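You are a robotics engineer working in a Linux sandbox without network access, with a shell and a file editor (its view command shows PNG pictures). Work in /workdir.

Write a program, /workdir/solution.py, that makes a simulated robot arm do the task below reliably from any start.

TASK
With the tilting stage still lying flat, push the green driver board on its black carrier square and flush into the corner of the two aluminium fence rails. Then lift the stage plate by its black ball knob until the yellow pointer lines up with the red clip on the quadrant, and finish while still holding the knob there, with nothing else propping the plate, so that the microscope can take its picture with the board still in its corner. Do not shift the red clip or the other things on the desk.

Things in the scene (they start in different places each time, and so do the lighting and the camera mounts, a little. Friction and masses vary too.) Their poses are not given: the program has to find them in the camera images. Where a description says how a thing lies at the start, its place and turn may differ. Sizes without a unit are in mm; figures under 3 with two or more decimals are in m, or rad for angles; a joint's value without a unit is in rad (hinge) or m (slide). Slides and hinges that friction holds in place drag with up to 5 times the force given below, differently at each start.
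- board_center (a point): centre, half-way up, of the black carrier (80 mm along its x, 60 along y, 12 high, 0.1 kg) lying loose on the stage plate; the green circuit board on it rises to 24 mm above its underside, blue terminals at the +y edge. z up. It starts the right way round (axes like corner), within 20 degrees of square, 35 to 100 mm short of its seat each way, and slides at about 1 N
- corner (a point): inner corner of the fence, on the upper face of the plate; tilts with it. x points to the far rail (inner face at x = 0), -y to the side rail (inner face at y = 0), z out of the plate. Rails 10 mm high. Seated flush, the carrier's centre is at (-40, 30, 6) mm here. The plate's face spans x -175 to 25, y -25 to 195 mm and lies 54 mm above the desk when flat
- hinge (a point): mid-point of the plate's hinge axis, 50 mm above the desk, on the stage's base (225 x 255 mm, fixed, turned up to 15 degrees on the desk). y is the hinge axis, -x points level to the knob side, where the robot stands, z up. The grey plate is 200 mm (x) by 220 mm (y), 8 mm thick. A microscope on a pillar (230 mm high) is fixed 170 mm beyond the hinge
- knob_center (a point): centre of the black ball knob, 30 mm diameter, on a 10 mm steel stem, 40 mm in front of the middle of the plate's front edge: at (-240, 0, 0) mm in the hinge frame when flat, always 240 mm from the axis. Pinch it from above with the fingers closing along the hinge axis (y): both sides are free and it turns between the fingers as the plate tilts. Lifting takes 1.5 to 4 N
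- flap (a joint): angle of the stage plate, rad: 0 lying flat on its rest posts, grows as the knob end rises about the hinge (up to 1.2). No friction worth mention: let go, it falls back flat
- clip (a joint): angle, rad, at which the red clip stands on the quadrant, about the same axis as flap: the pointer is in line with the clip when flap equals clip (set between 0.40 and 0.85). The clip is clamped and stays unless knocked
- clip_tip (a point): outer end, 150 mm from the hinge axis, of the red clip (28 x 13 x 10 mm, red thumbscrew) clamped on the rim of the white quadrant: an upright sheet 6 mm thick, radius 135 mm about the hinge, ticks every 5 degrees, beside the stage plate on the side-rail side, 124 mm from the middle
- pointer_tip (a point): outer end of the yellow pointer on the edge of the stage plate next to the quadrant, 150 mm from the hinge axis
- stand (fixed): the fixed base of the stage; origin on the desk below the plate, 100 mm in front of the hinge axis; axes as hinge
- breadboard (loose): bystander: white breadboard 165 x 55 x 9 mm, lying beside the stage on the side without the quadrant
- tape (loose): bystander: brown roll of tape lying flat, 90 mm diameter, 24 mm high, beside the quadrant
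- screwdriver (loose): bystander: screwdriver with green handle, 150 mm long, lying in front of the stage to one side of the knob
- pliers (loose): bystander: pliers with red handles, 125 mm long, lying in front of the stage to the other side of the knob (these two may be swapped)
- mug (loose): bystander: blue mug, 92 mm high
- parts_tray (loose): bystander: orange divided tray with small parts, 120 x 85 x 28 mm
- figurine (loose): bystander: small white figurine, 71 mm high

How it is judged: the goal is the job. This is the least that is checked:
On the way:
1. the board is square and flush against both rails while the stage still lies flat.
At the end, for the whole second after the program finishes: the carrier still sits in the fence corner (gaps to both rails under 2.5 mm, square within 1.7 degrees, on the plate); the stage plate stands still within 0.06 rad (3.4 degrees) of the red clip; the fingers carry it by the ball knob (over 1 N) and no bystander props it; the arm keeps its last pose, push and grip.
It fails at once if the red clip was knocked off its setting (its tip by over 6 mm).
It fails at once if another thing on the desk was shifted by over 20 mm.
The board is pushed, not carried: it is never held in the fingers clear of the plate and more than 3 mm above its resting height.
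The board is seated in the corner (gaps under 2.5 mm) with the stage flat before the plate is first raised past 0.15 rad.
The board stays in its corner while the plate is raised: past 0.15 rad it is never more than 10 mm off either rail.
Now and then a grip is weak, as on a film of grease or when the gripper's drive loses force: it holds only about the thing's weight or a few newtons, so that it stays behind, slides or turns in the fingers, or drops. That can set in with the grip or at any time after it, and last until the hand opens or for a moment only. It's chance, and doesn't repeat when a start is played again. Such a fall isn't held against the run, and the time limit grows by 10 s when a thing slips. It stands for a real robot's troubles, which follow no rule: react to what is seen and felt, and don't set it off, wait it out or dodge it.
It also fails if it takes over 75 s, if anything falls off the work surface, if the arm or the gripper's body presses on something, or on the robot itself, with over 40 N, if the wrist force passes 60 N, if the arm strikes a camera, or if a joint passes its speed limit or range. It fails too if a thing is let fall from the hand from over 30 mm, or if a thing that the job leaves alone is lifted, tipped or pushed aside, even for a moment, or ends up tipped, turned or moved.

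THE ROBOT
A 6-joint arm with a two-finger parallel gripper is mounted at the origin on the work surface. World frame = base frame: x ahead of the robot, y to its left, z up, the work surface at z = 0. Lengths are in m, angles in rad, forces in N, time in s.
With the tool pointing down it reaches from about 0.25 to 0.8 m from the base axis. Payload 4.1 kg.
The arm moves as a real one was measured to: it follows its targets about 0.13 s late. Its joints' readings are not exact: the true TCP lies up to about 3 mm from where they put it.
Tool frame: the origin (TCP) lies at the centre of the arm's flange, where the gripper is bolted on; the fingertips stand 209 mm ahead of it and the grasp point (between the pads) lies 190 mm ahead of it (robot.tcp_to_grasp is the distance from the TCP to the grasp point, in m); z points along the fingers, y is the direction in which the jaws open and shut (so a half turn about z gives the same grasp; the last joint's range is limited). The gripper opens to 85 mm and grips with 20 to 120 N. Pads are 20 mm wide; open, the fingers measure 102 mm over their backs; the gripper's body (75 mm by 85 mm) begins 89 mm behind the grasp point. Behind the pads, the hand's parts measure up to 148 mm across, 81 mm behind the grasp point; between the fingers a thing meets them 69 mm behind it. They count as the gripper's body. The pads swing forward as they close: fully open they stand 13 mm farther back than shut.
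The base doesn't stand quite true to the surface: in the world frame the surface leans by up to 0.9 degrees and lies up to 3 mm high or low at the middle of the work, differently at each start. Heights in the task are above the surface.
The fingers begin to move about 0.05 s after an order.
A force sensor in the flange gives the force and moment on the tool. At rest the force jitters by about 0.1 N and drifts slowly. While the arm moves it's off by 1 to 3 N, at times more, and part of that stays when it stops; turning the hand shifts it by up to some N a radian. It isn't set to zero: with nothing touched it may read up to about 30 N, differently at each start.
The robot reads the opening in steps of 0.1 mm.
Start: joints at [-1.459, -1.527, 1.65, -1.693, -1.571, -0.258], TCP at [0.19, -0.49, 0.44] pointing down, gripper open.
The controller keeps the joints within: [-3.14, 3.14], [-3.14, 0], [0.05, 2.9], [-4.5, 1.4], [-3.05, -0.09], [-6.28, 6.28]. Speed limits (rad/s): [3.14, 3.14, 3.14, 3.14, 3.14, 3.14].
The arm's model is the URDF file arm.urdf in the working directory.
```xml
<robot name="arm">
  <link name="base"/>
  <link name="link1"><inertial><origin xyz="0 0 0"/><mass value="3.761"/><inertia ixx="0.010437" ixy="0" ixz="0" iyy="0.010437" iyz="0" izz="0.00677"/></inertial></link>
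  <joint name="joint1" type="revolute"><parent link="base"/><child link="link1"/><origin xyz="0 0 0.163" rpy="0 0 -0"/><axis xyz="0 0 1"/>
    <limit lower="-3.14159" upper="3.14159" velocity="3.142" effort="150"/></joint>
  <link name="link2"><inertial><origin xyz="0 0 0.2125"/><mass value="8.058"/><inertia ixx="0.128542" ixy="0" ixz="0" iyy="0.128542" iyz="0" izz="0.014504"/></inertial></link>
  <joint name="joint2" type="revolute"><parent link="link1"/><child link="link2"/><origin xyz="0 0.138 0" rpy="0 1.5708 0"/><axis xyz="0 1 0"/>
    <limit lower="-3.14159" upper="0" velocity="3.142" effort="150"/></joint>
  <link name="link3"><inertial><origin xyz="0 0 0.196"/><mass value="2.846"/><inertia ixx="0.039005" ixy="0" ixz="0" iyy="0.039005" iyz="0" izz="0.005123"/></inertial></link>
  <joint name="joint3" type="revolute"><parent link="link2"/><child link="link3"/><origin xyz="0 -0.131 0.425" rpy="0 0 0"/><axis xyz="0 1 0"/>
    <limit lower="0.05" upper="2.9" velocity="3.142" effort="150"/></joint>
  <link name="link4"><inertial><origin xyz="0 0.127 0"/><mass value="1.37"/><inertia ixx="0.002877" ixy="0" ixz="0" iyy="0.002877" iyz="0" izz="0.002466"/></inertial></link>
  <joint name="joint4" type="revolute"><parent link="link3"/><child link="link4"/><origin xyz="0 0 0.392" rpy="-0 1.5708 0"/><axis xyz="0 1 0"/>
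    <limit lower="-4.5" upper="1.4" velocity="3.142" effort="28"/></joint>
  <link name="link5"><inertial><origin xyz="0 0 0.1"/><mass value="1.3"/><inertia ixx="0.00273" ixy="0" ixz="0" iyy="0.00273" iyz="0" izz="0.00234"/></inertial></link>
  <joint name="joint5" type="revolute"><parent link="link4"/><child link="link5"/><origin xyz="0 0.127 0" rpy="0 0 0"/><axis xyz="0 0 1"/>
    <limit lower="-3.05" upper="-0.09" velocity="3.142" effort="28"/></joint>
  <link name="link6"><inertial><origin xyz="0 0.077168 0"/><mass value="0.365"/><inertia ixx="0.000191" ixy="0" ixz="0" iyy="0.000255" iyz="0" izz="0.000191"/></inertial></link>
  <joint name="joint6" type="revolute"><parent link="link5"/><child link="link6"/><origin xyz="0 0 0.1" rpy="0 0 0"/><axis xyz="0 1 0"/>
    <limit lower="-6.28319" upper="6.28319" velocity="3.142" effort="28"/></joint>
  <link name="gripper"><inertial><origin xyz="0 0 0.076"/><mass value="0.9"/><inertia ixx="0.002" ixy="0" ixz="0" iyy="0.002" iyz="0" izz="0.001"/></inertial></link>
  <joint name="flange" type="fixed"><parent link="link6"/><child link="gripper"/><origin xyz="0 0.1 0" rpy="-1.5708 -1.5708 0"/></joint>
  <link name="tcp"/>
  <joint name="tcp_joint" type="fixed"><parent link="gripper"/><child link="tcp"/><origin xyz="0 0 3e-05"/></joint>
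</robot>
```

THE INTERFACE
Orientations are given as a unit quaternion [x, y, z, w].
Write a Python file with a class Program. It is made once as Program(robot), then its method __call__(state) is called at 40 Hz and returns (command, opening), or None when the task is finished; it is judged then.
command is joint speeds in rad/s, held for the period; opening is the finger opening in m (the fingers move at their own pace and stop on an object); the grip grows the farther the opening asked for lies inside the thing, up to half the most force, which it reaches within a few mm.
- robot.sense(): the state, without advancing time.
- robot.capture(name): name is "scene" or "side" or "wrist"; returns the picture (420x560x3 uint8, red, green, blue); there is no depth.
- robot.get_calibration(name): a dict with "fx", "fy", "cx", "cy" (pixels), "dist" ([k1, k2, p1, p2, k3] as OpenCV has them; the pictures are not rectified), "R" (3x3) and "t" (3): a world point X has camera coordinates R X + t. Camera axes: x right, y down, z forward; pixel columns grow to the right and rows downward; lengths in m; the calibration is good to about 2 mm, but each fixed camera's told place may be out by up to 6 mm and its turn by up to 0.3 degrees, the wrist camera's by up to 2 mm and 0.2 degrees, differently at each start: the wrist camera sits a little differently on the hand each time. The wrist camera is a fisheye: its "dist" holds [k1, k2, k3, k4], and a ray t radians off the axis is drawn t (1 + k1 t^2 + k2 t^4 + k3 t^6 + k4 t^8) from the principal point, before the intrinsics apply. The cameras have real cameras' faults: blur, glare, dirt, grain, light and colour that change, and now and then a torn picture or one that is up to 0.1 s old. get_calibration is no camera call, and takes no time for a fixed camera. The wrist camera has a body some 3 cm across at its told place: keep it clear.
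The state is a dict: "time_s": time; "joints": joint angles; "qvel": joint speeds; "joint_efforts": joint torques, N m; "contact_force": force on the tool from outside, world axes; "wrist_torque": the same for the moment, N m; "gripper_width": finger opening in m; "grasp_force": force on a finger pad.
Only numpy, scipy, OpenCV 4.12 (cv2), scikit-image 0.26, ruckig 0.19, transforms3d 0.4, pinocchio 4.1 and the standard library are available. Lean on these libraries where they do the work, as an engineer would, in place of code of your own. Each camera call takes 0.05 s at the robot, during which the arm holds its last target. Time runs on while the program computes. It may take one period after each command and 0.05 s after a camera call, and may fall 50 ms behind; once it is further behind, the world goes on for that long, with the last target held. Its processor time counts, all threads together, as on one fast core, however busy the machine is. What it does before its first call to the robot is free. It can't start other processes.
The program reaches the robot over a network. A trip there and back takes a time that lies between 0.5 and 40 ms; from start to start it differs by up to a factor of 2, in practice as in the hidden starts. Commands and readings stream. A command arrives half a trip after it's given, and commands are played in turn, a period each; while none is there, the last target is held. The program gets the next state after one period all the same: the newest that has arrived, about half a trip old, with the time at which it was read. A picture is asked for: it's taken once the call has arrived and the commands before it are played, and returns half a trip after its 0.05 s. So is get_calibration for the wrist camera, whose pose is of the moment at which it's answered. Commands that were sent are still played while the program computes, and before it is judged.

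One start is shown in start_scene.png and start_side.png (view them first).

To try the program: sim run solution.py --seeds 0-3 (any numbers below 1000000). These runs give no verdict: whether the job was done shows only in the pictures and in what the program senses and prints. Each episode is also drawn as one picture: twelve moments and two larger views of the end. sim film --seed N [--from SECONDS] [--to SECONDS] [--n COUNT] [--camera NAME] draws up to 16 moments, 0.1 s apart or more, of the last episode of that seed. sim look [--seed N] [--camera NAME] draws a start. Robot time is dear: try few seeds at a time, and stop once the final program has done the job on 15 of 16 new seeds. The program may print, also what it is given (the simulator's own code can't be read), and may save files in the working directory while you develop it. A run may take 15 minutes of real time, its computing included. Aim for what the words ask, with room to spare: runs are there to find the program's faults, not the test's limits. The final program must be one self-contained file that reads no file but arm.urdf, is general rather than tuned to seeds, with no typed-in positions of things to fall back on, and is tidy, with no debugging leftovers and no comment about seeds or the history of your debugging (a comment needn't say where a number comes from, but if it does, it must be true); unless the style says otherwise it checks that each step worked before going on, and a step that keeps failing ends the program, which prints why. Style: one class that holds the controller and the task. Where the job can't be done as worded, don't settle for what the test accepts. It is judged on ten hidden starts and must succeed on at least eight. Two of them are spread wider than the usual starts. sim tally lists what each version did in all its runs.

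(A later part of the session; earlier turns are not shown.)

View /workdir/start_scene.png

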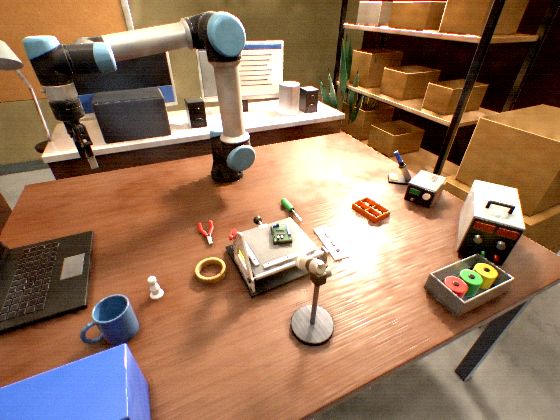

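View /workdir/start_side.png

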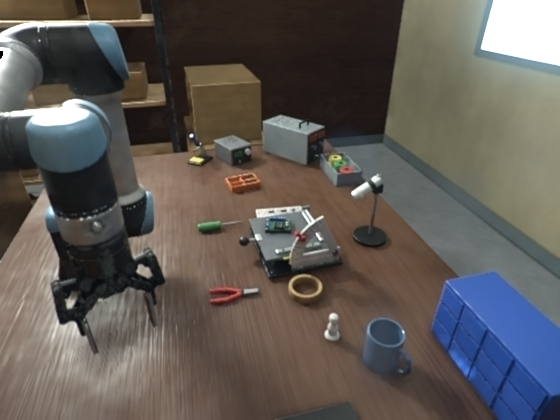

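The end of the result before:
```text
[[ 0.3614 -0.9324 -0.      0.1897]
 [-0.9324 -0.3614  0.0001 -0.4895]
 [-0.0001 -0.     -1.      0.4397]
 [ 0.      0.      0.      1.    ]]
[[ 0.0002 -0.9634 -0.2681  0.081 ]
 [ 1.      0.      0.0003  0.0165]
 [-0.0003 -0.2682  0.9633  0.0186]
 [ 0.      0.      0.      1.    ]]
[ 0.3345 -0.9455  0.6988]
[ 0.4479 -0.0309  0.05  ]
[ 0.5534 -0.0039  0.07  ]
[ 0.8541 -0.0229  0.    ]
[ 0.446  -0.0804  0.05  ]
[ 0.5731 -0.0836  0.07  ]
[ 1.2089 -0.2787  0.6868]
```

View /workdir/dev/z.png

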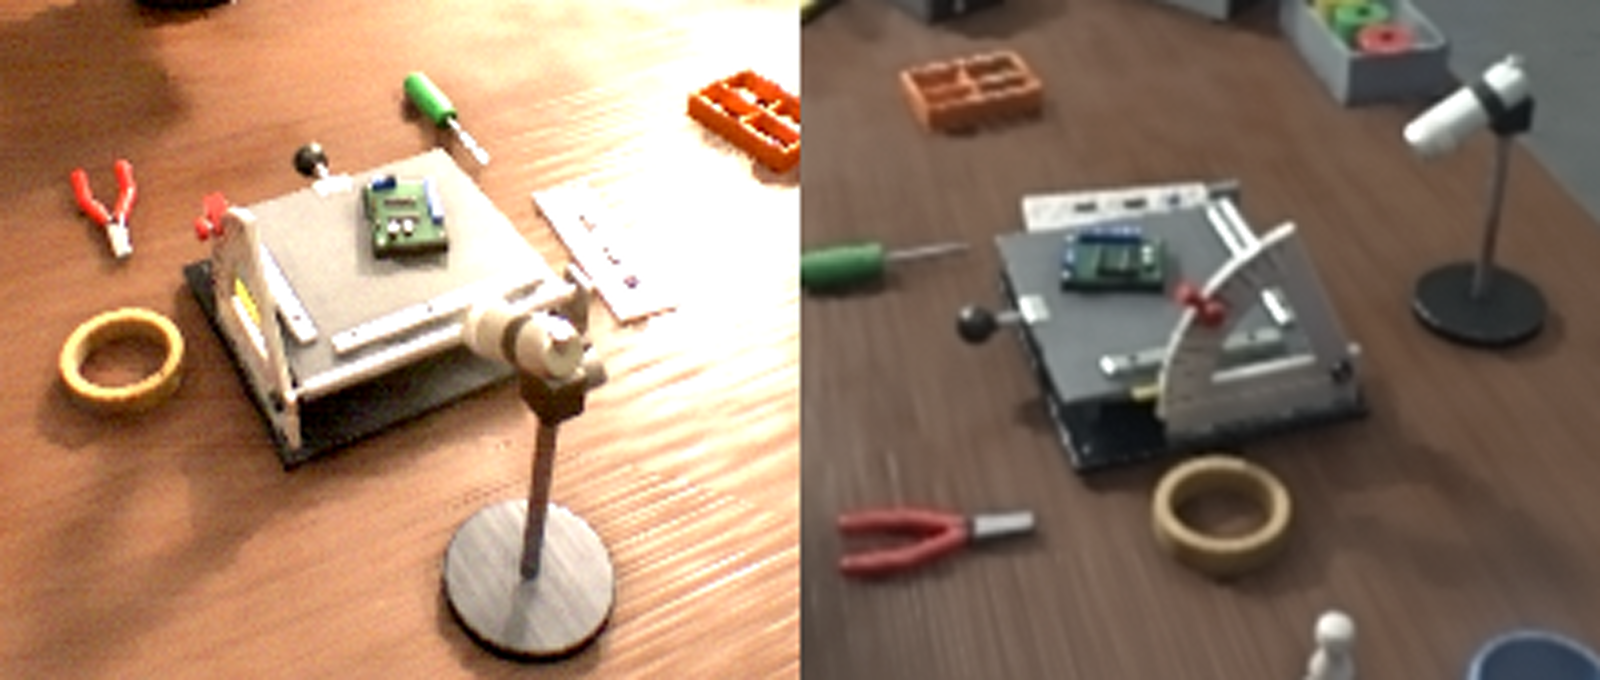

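```bash
cd /workdir; mkdir -p dev/data; cat > dev/p1.py <<'E'
import numpy as np, cv2, pinocchio as pin, pickle, zlib
from scipy.spatial.transform import Rotation as Rot
class Program:
    def __init__(s,robot):
        s.r=robot; s.m=pin.buildModelFromUrdf('arm.urdf'); s.d=s.m.createData(); s.f=s.m.getFrameId('tcp'); s.g=s.run(); s.log=[]
    def ik(s,p,yaw,q):
        R=Rot.from_euler('z',yaw).as_matrix()@np.diag([1,-1,-1.]); q=q.copy()
        for i in range(100):
            J=pin.computeFrameJacobian(s.m,s.d,q,s.f,pin.LOCAL_WORLD_ALIGNED); pin.framesForwardKinematics(s.m,s.d,q);T=s.d.oMf[s.f]
            dq=np.linalg.solve(J,np.r_[p-T.translation,pin.log3(R@T.rotation.T)]); q+=dq*min(1,.2/(abs(dq).max()+1e-9))
        return q
    def snap(s,n):
        s.log.append((n,s.r.capture(n),s.r.get_calibration(n),s.st['joints']))
    def run(s):
        s.snap('scene');s.snap('side')
        q=s.st['joints'].copy()
        for p,yaw in [((.47,-.03,.47),0),((.47,.0,.33),0),((.56,.08,.35),-np.pi/2)]:
            q1=s.ik(np.array(p),yaw,q); n=int(40*max(.8,abs(q1-q).max()/1.0)); u=np.linspace(0,1,n+1);u=u**3*(10-15*u+6*u*u)
            for du in np.diff(u): yield (q1-q)*du*40
            q=q1
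            for i in range(14): yield np.zeros(6)
            s.snap('wrist')
        name=zlib.crc32(s.log[0][2]['t'].tobytes());print(name)
        pickle.dump(s.log,open(f'dev/data/a{name}.pkl','wb'))
    def __call__(s,state):
        s.st=state; c=next(s.g,None)
        return None if c is None else (c,.085)
E
sim run dev/p1.py --seeds 0-3; cat > dev/show.py <<'E'
import pickle,glob,cv2,sys,numpy as np
rows=[np.hstack([l[1] for l in pickle.load(open(f,'rb'))[2:]]) for f in sorted(glob.glob('dev/data/a*.pkl'))]
cv2.imwrite('dev/z.png',np.vstack(rows)[:,:,::-1])
E
python3 dev/show.py
```

View /workdir/dev/z.png

```text
seed 0: ran (6.28 s)
  peaks (forces smoothed over 0.04 s; joint_speed as a share of its limit): {'wrist_N': 3.27, 'joint_speed': 0.59}
  printed:
    1580691193
seed 1: ran (6.27 s)
  peaks (forces smoothed over 0.04 s; joint_speed as a share of its limit): {'wrist_N': 3.26, 'joint_speed': 0.59}
  printed:
    2016295471
seed 2: ran (6.28 s)
  peaks (forces smoothed over 0.04 s; joint_speed as a share of its limit): {'wrist_N': 3.26, 'joint_speed': 0.59}
  printed:
    1569507430
seed 3: ran (6.27 s)
  peaks (forces smoothed over 0.04 s; joint_speed as a share of its limit): {'wrist_N': 3.26, 'joint_speed': 0.59}
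  printed:
    2293109446
seed 0 drawn, picture: /workdir/pics/film_5_0.png
seed 1 drawn, picture: /workdir/pics/film_5_1.png
seed 2 drawn, picture: /workdir/pics/film_5_2.png
seed 3 drawn, picture: /workdir/pics/film_5_3.png
4 run
```

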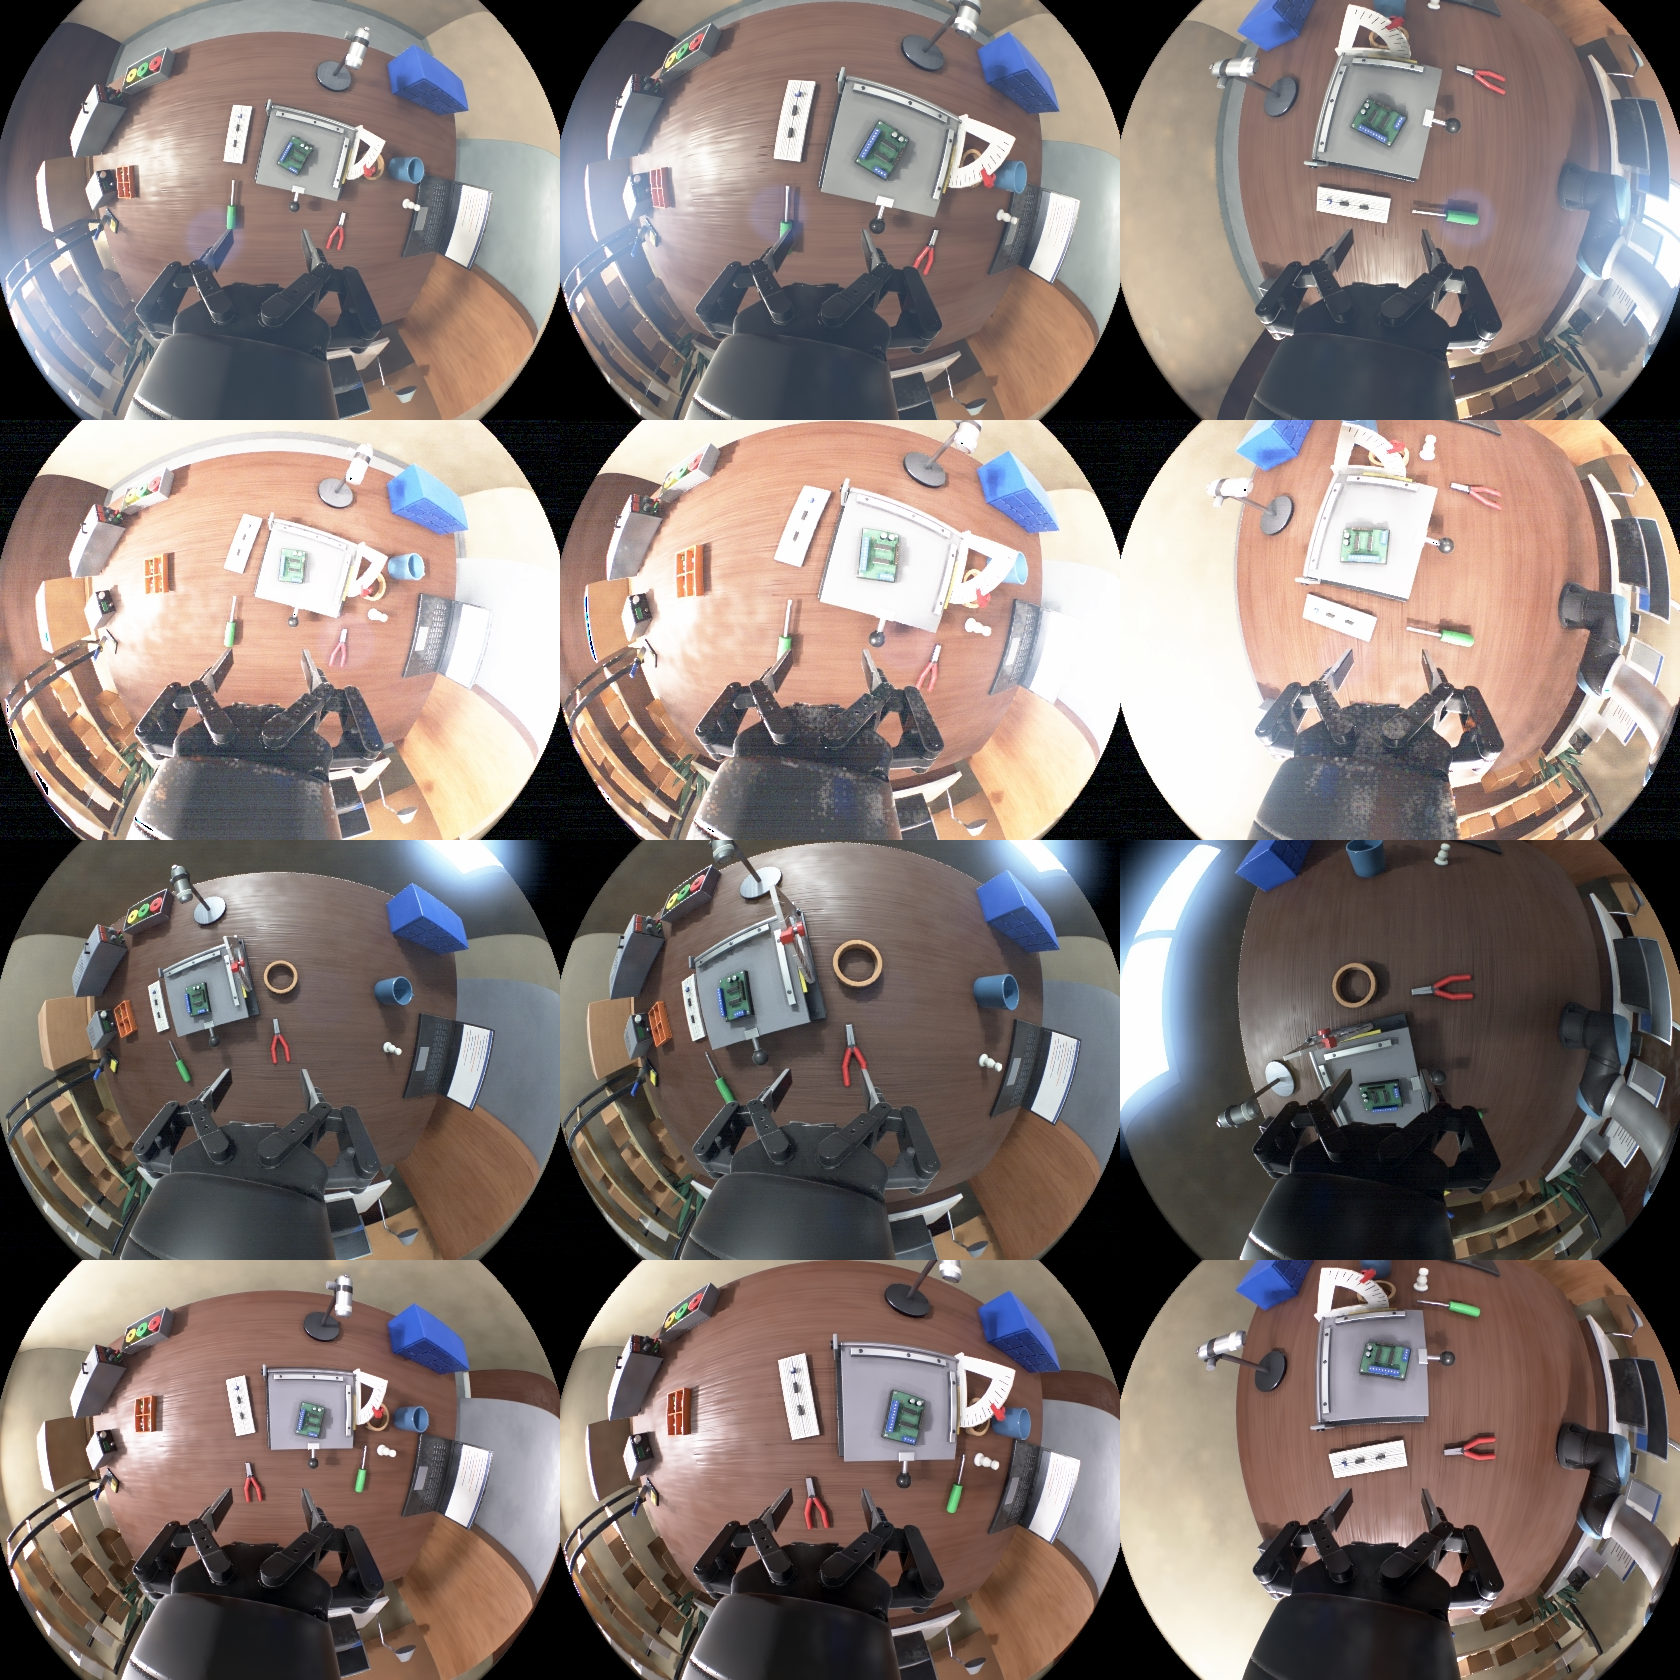

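```bash
cd /workdir; cat > dev/lib.py <<'E'
import pickle,glob,cv2,sys,numpy as np
np.set_printoptions(precision=4,suppress=True,linewidth=150)
def proj(c,X):
    P=X@c['R'].T+c['t'];k=c['dist'];x,y,z=P[...,0],P[...,1],P[...,2]
    if len(k)==4:
        r=np.hypot(x,y)+1e-9;t=np.arctan2(r,z);t2=t*t;s=t*(1+t2*(k[0]+t2*(k[1]+t2*(k[2]+t2*k[3]))))/r
    else:
        r2=(x*x+y*y)/z/z;s=(1+r2*(k[0]+r2*k[1]))/z
    return np.stack([c['fx']*x*s+c['cx'],c['fy']*y*s+c['cy']],-1)
def ortho(im,c,cx,cy,z,half,res):
    a=np.arange(-half,half,res);X,Y=np.meshgrid(cx+a,cy-a)
    return cv2.remap(im,proj(c,np.stack([X,Y,X*0+z],-1)).astype('f4'),None,cv2.INTER_CUBIC)
E
cat > dev/s2.py <<'E'
from lib import *
rows=[]
for f,(cx,cy) in zip(sorted(glob.glob('dev/data/a*.pkl')),[(.56,-.11),(.58,-.11),(.63,.15),(.57,-.12)]):
    L=pickle.load(open(f,'rb'))
    rows.append(ortho(L[3][1],L[3][2],cx,cy,.054,.2,.0005))
cv2.imwrite('dev/z.png',np.vstack([np.hstack(rows[:2]),np.hstack(rows[2:])])[:,:,::-1])
rows=[]
for f in sorted(glob.glob('dev/data/a*.pkl')):
    L=pickle.load(open(f,'rb'))
    rows.append(np.hstack([ortho(l[1],l[2],.6,0,.054,.42,.002) for l in L[:3]]))
cv2.imwrite('dev/z2.png',np.vstack(rows)[:,:,::-1])
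E
python3 dev/s2.py
```

View /workdir/dev/z.png

View /workdir/dev/z2.png

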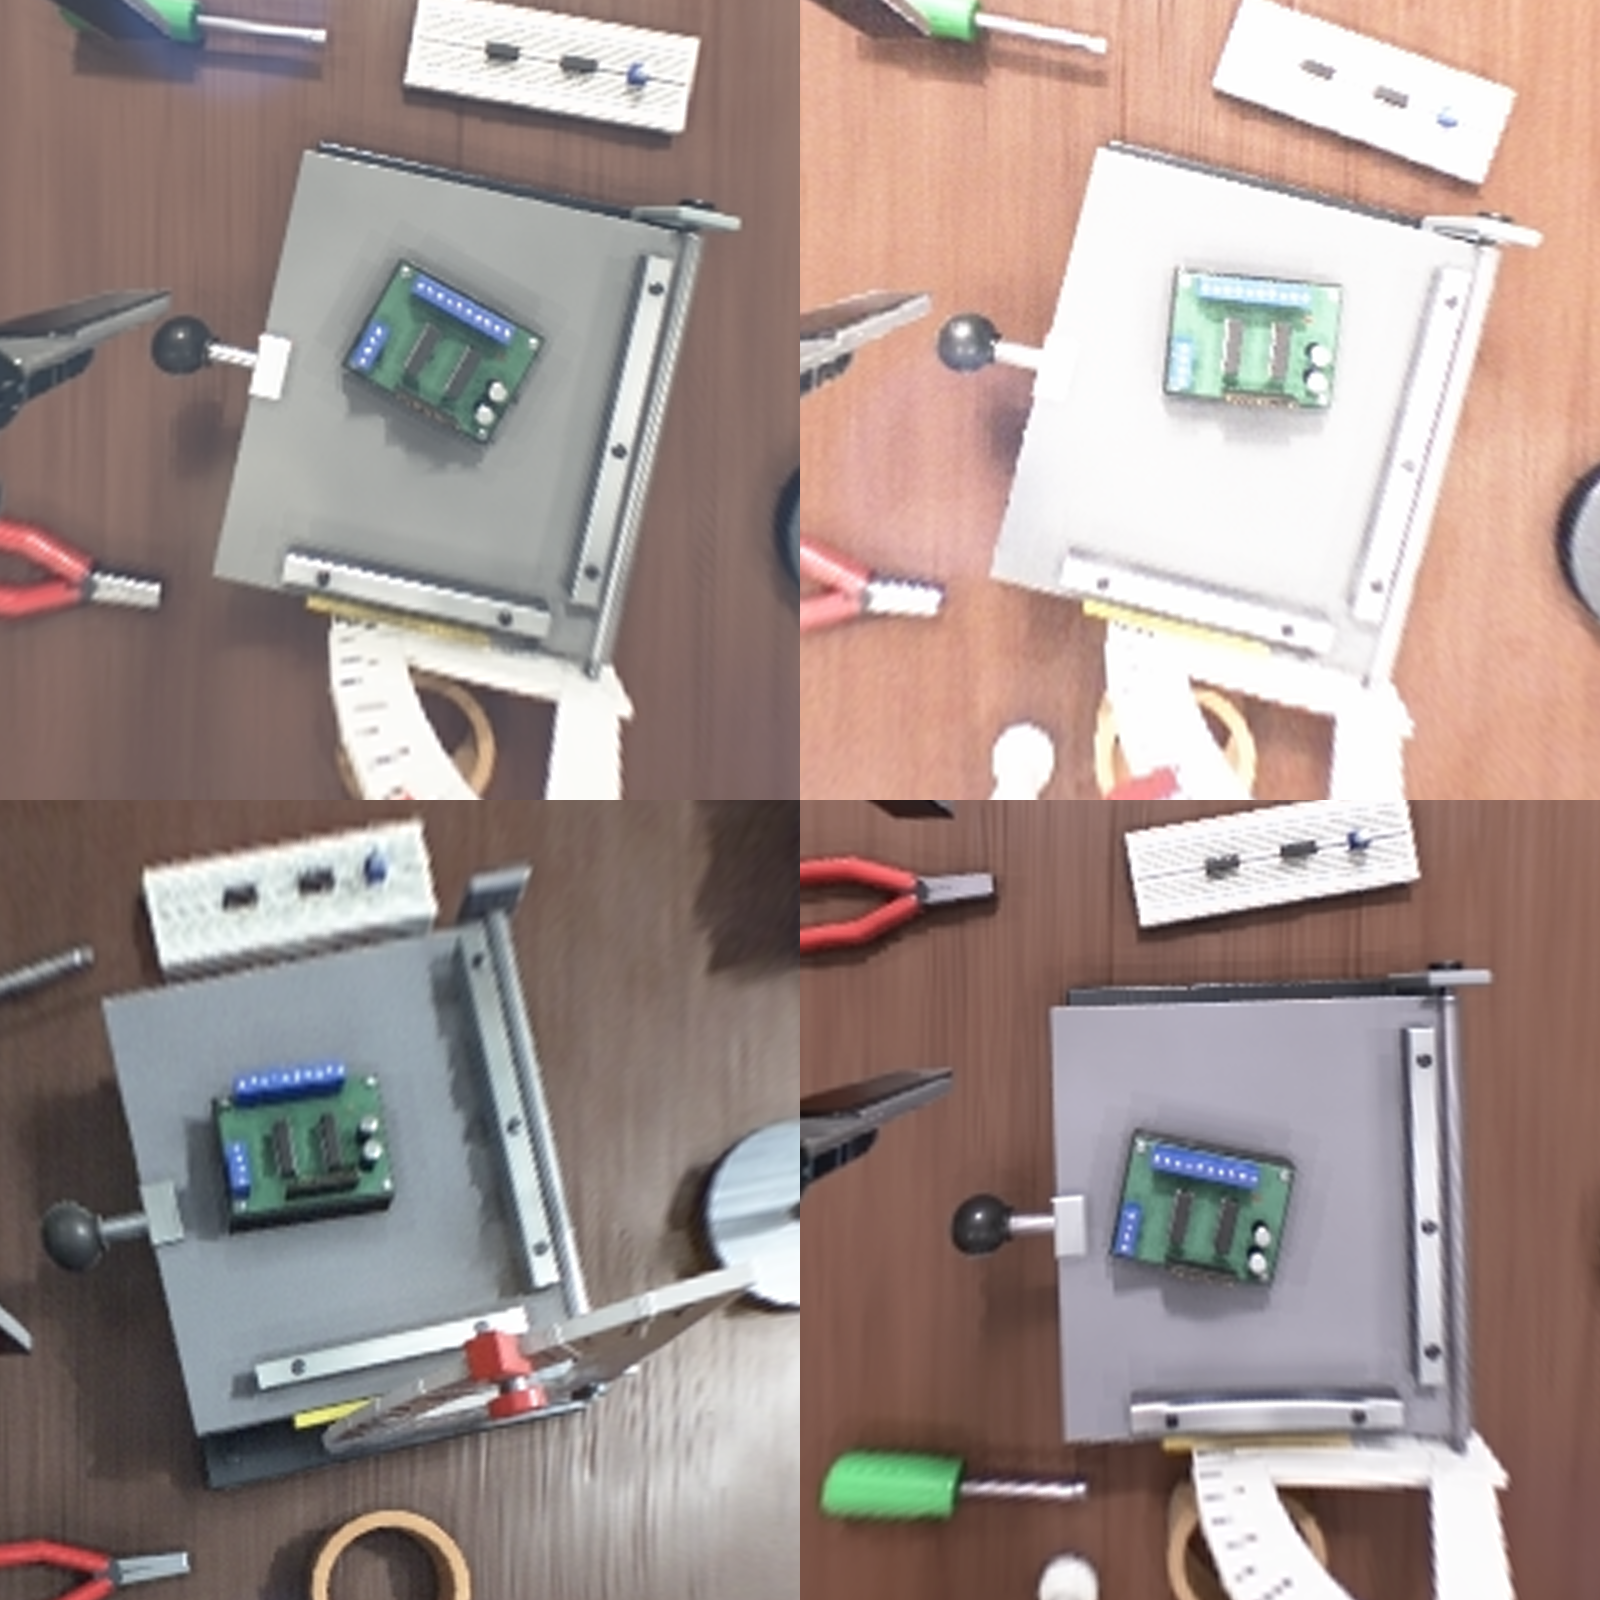

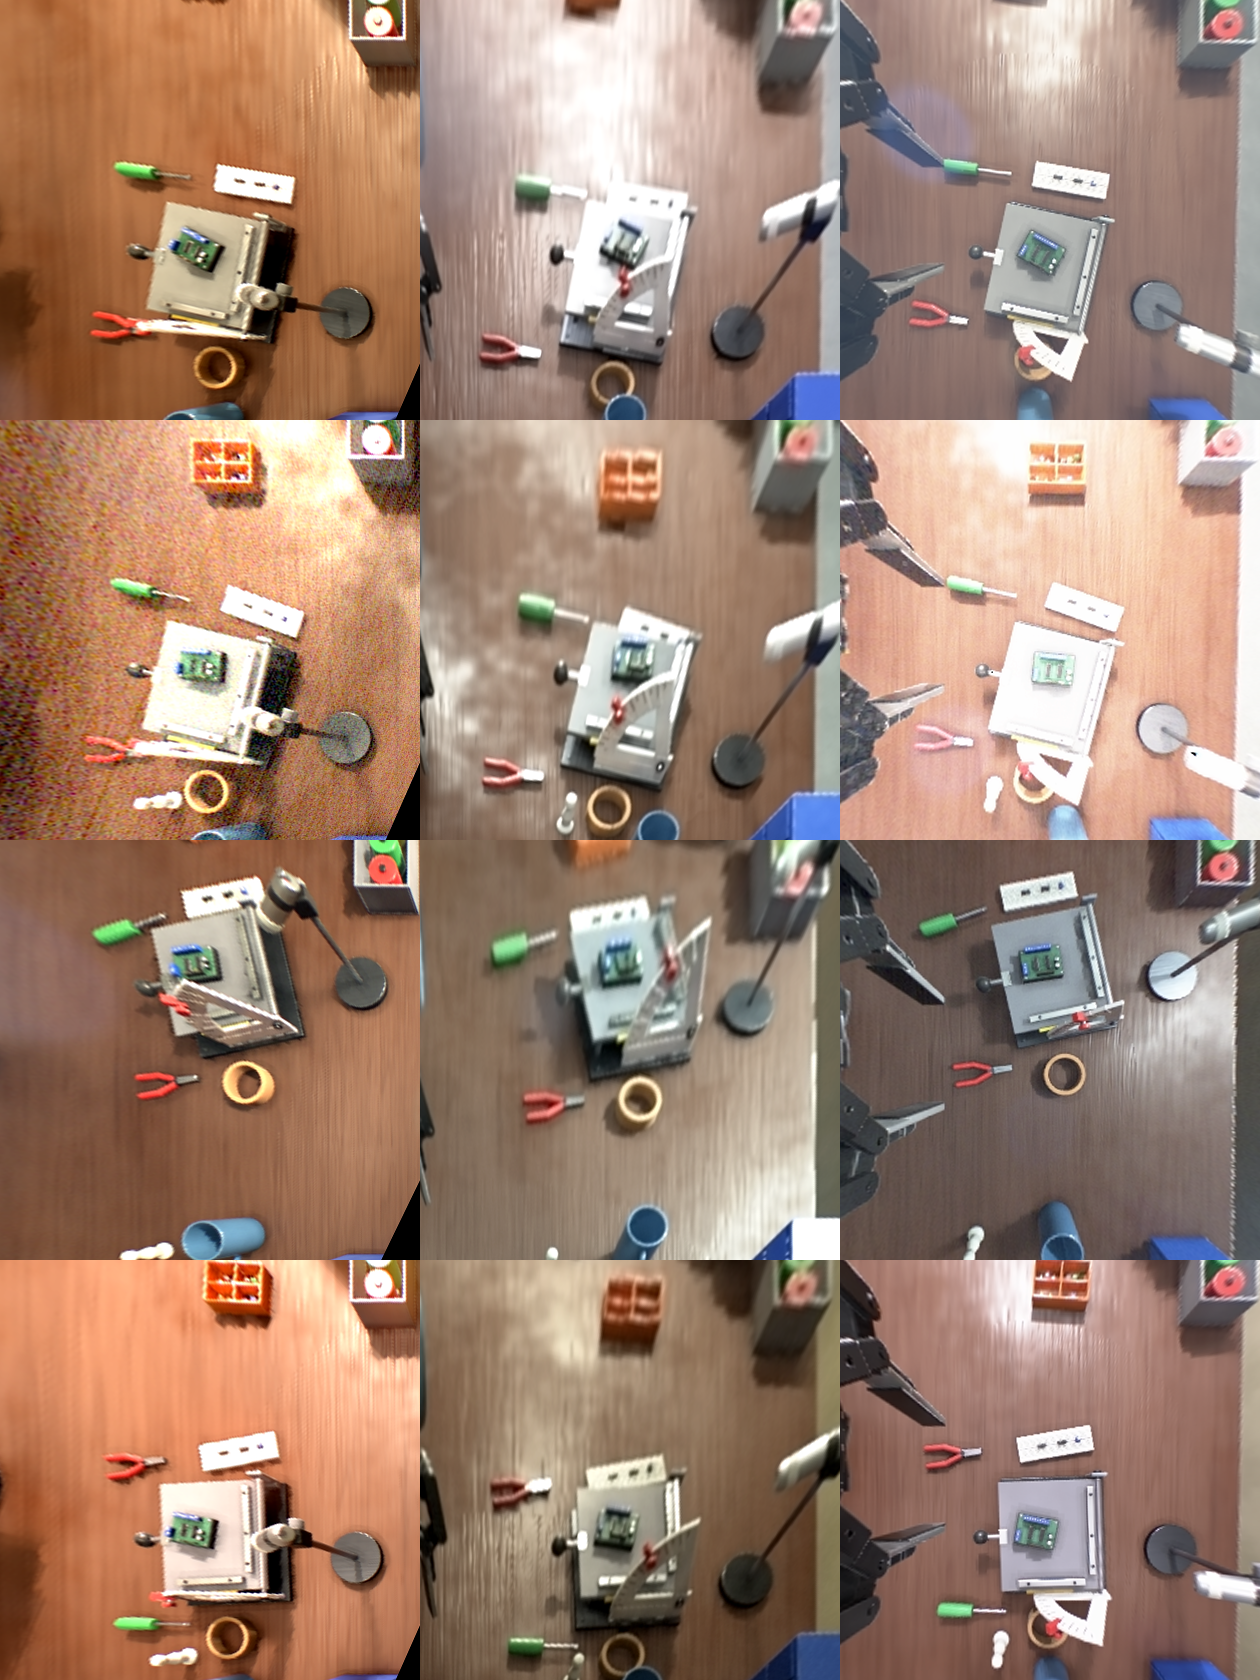

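```bash
cd /workdir; cat > dev/v.py <<'E'
from lib import *
import pinocchio as pin, time
from scipy.optimize import least_squares
from scipy.ndimage import gaussian_filter1d
from scipy.spatial.transform import Rotation
def rz(a): return Rotation.from_euler('z',a).as_matrix()
def sample(v,X): 
    uv=proj(v[1],X).astype('f4'); return cv2.remap(v[0],uv.reshape(len(uv),-1,2),None,cv2.INTER_CUBIC,borderMode=cv2.BORDER_REPLICATE).reshape(*X.shape[:-1],3)
def seg(a,b,n,step=.006):
    p=np.linspace(a,b,int(np.linalg.norm(np.subtract(a,b))/step)+1); return np.hstack([p,np.tile(n,(len(p),1))])
a=np.linspace(.7,2*np.pi-.7,20);n=np.c_[np.cos(a),np.sin(a),0*a]
OUT=np.vstack([seg((-.2,-.105,.004),(-.2,-.022,.004),(-1,0,0)),seg((-.2,.105,.004),(-.2,.022,.004),(-1,0,0)),seg((-.195,.11,.004),(-.035,.11,.004),(0,1,0)),seg((-.196,-.11,.004),(-.158,-.11,.004),(0,-1,0),.003),np.c_[n*.015+(-.24,0,0),n]])
RAIL=np.vstack([seg((-.025,-.075,.014),(-.025,.095,.014),(-1,0,0),.01),seg((-.165,-.085,.014),(-.035,-.085,.014),(0,1,0),.01),seg((.004,-.1,.004),(.004,.1,.004),(1,0,0),.01)])
def coarse(views):
    res=.003;xs=np.arange(.2,1.,res);ys=np.arange(-.5,.5,res);X,Y=np.meshgrid(xs,ys);G=np.stack([X,Y,X*0+.054],-1)
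    F=0
    for v,w in zip(views,(.5,.5,1)):
        im=cv2.GaussianBlur(sample(v,G),(0,0),.7);gx=cv2.Sobel(im,-1,1,0)/8;gy=cv2.Sobel(im,-1,0,1)/8
        f=np.dstack([(gx*gx-gy*gy).sum(2),(2*gx*gy).sum(2)])/((gx*gx+gy*gy).sum(2)+100)[...,None]
        F=F+w*cv2.GaussianBlur(f,(0,0),.8)/2
    M=np.vstack([OUT,RAIL]);S=[];yaws=np.radians(np.arange(-26,27,2));pad=100;Fp=np.pad(F,((pad,pad),(pad,pad),(0,0)))
    for yaw in yaws:
        p=np.rint(M[:,:3]@rz(yaw).T/res).astype(int)+pad;an=2*(np.arctan2(M[:,4],M[:,3])+yaw)
        T=np.zeros((2*pad+1,2*pad+1,2),'f4');np.add.at(T,(p[:,1],p[:,0]),np.c_[np.cos(an),np.sin(an)]/len(M))
        S.append(cv2.matchTemplate(Fp,T,cv2.TM_CCORR))
    S=np.array(S);k,i,j=np.unravel_index(S.argmax(),S.shape);b=S.max();S[:,i-8:i+8,j-8:j+8]=0
    print(' coarse',b,S.max())
    return np.array([xs[j],ys[i],.05,yaws[k]])
def place(p,X): return X@rz(p[3]).T+p[:3]
def fit(v,p):
    for reach in(.010,.005,.003):
        s=np.arange(-reach-.002,reach+.0021,.00025);P=place(p,OUT[:,:3]);N=OUT[:,3:]@rz(p[3]).T;T=np.cross(N,[0,0,1])
        pr=np.mean([sample(v,(P+T*t)[:,None]+N[:,None]*s[:,None]) for t in(-.002,-.001,0,.001,.002)],0)
        g=np.linalg.norm(gaussian_filter1d(pr,3,axis=1,order=1),axis=2)*(abs(s)<=reach)
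        E=P+N*s[g.argmax(1)][:,None];C=-v[1]['R'].T@v[1]['t']
        def r(p):
            Q=place(p,OUT[:,:3]);H=C+(E-C)*((Q[:,2]-C[2])/(E[:,2]-C[2]))[:,None]
            return ((H-Q)*(OUT[:,3:]@rz(p[3]).T)).sum(1)*1e3
        o=least_squares(r,p,loss='cauchy',f_scale=.7,x_scale=.001);p=o.x
    print(' fit',p,np.mean(abs(o.fun)<1),np.median(abs(o.fun)))
    return p
if __name__=='__main__':
  m=pin.buildModelFromUrdf('arm.urdf');d=m.createData();rows=[];r2=[]
  for f in sorted(glob.glob('dev/data/a*.pkl')):
    L=pickle.load(open(f,'rb'));V=[(l[1].astype('f4'),l[2]) for l in L]
    for l in L[2:]:
        pin.framesForwardKinematics(m,d,l[3]);T=d.oMf[m.getFrameId('tcp')];print(T.translation,T.actInv(-l[2]['R'].T@l[2]['t']),l[2]['fx'])
    t=time.process_time();p0=coarse(V[:3]);print(p0,time.process_time()-t);fit(V[2],p0);p4=fit(V[4],p0);p=fit(V[3],p0)
    a=np.arange(-.15,.15,.0004);X,Y=np.meshgrid(a-.12,-a);rows.append(sample(V[3],place(p,np.stack([X,Y,X*0+.014],-1))))
    X,Z=np.meshgrid(np.arange(-.17,-.05,.0004),np.arange(.14,-.02,-.0004));r2.append(np.hstack([sample(v,place(p,np.stack([X,X*0-.119,Z],-1))) for v in V]))
  cv2.imwrite('dev/z.png',np.vstack([np.hstack(rows[:2]),np.hstack(rows[2:])])[:,:,::-1].clip(0,255).astype('u1'))
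  cv2.imwrite('dev/z2.png',np.vstack(r2)[:,:,::-1].clip(0,255).astype('u1'))
E
python3 dev/v.py
```

View /workdir/dev/z.png

View /workdir/dev/z2.png

```text
[ 0.47   -0.0301  0.47  ] [0.0811 0.0165 0.0186] 157.185
[ 0.47 -0.    0.33] [0.0811 0.0165 0.0186] 157.185
[0.56 0.08 0.35] [0.0811 0.0165 0.0186] 157.185
 coarse 0.66122 0.3656763
[ 0.686  -0.134   0.05   -0.2094] 0.383075912
 fit [ 0.6844 -0.134   0.0472 -0.2105] 0.9431818181818182 0.25825908891161226
 fit [ 0.6831 -0.1311  0.0466 -0.2114] 0.9204545454545454 0.27696806973222954
 fit [ 0.6837 -0.1341  0.0476 -0.2122] 0.9318181818181818 0.2189741159353263
[ 0.47 -0.03  0.47] [0.0811 0.0164 0.0186] 157.185
[ 0.47 -0.    0.33] [0.0811 0.0165 0.0186] 157.185
[0.56 0.08 0.35] [0.0811 0.0165 0.0186] 157.185
 coarse 0.55748165 0.32196805
[ 0.695  -0.14    0.05   -0.2443] 0.36154521399999995
 fit [ 0.6959 -0.1388  0.0533 -0.2486] 0.875 0.27930807365381655
 fit [ 0.6951 -0.1371  0.0517 -0.248 ] 0.9090909090909091 0.24299483055996535
 fit [ 0.6957 -0.1393  0.0521 -0.2465] 0.9090909090909091 0.23620754819780115
[ 0.47 -0.03  0.47] [0.0811 0.0165 0.0186] 157.185
[ 0.47 -0.    0.33] [0.0811 0.0165 0.0186] 157.185
[0.56 0.08 0.35] [0.0811 0.0165 0.0186] 157.185
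 coarse 0.5295605 0.36280975
[0.701  0.187  0.05   0.2443] 0.3530292890000002
 fit [0.7007 0.1814 0.0541 0.2132] 0.8409090909090909 0.2630319155324485
 fit [0.7011 0.1826 0.0445 0.2084] 0.5454545454545454 0.807514130935419
 fit [0.7004 0.1812 0.0525 0.2107] 0.8295454545454546 0.4386504629310325
[ 0.47 -0.03  0.47] [0.0811 0.0165 0.0186] 157.185
[ 0.47 -0.    0.33] [0.0811 0.0165 0.0186] 157.185
[0.56 0.08 0.35] [0.0811 0.0165 0.0186] 157.185
 coarse 0.5984943 0.34256795
[ 0.701  -0.128   0.05    0.0349] 0.364858924
 fit [ 0.6984 -0.1263  0.0473  0.0347] 0.9659090909090909 0.2789073669929981
 fit [ 0.6966 -0.1257  0.0464  0.0343] 0.875 0.24548572824866538
 fit [ 0.6978 -0.127   0.0472  0.0325] 0.9545454545454546 0.25315031266481214
```

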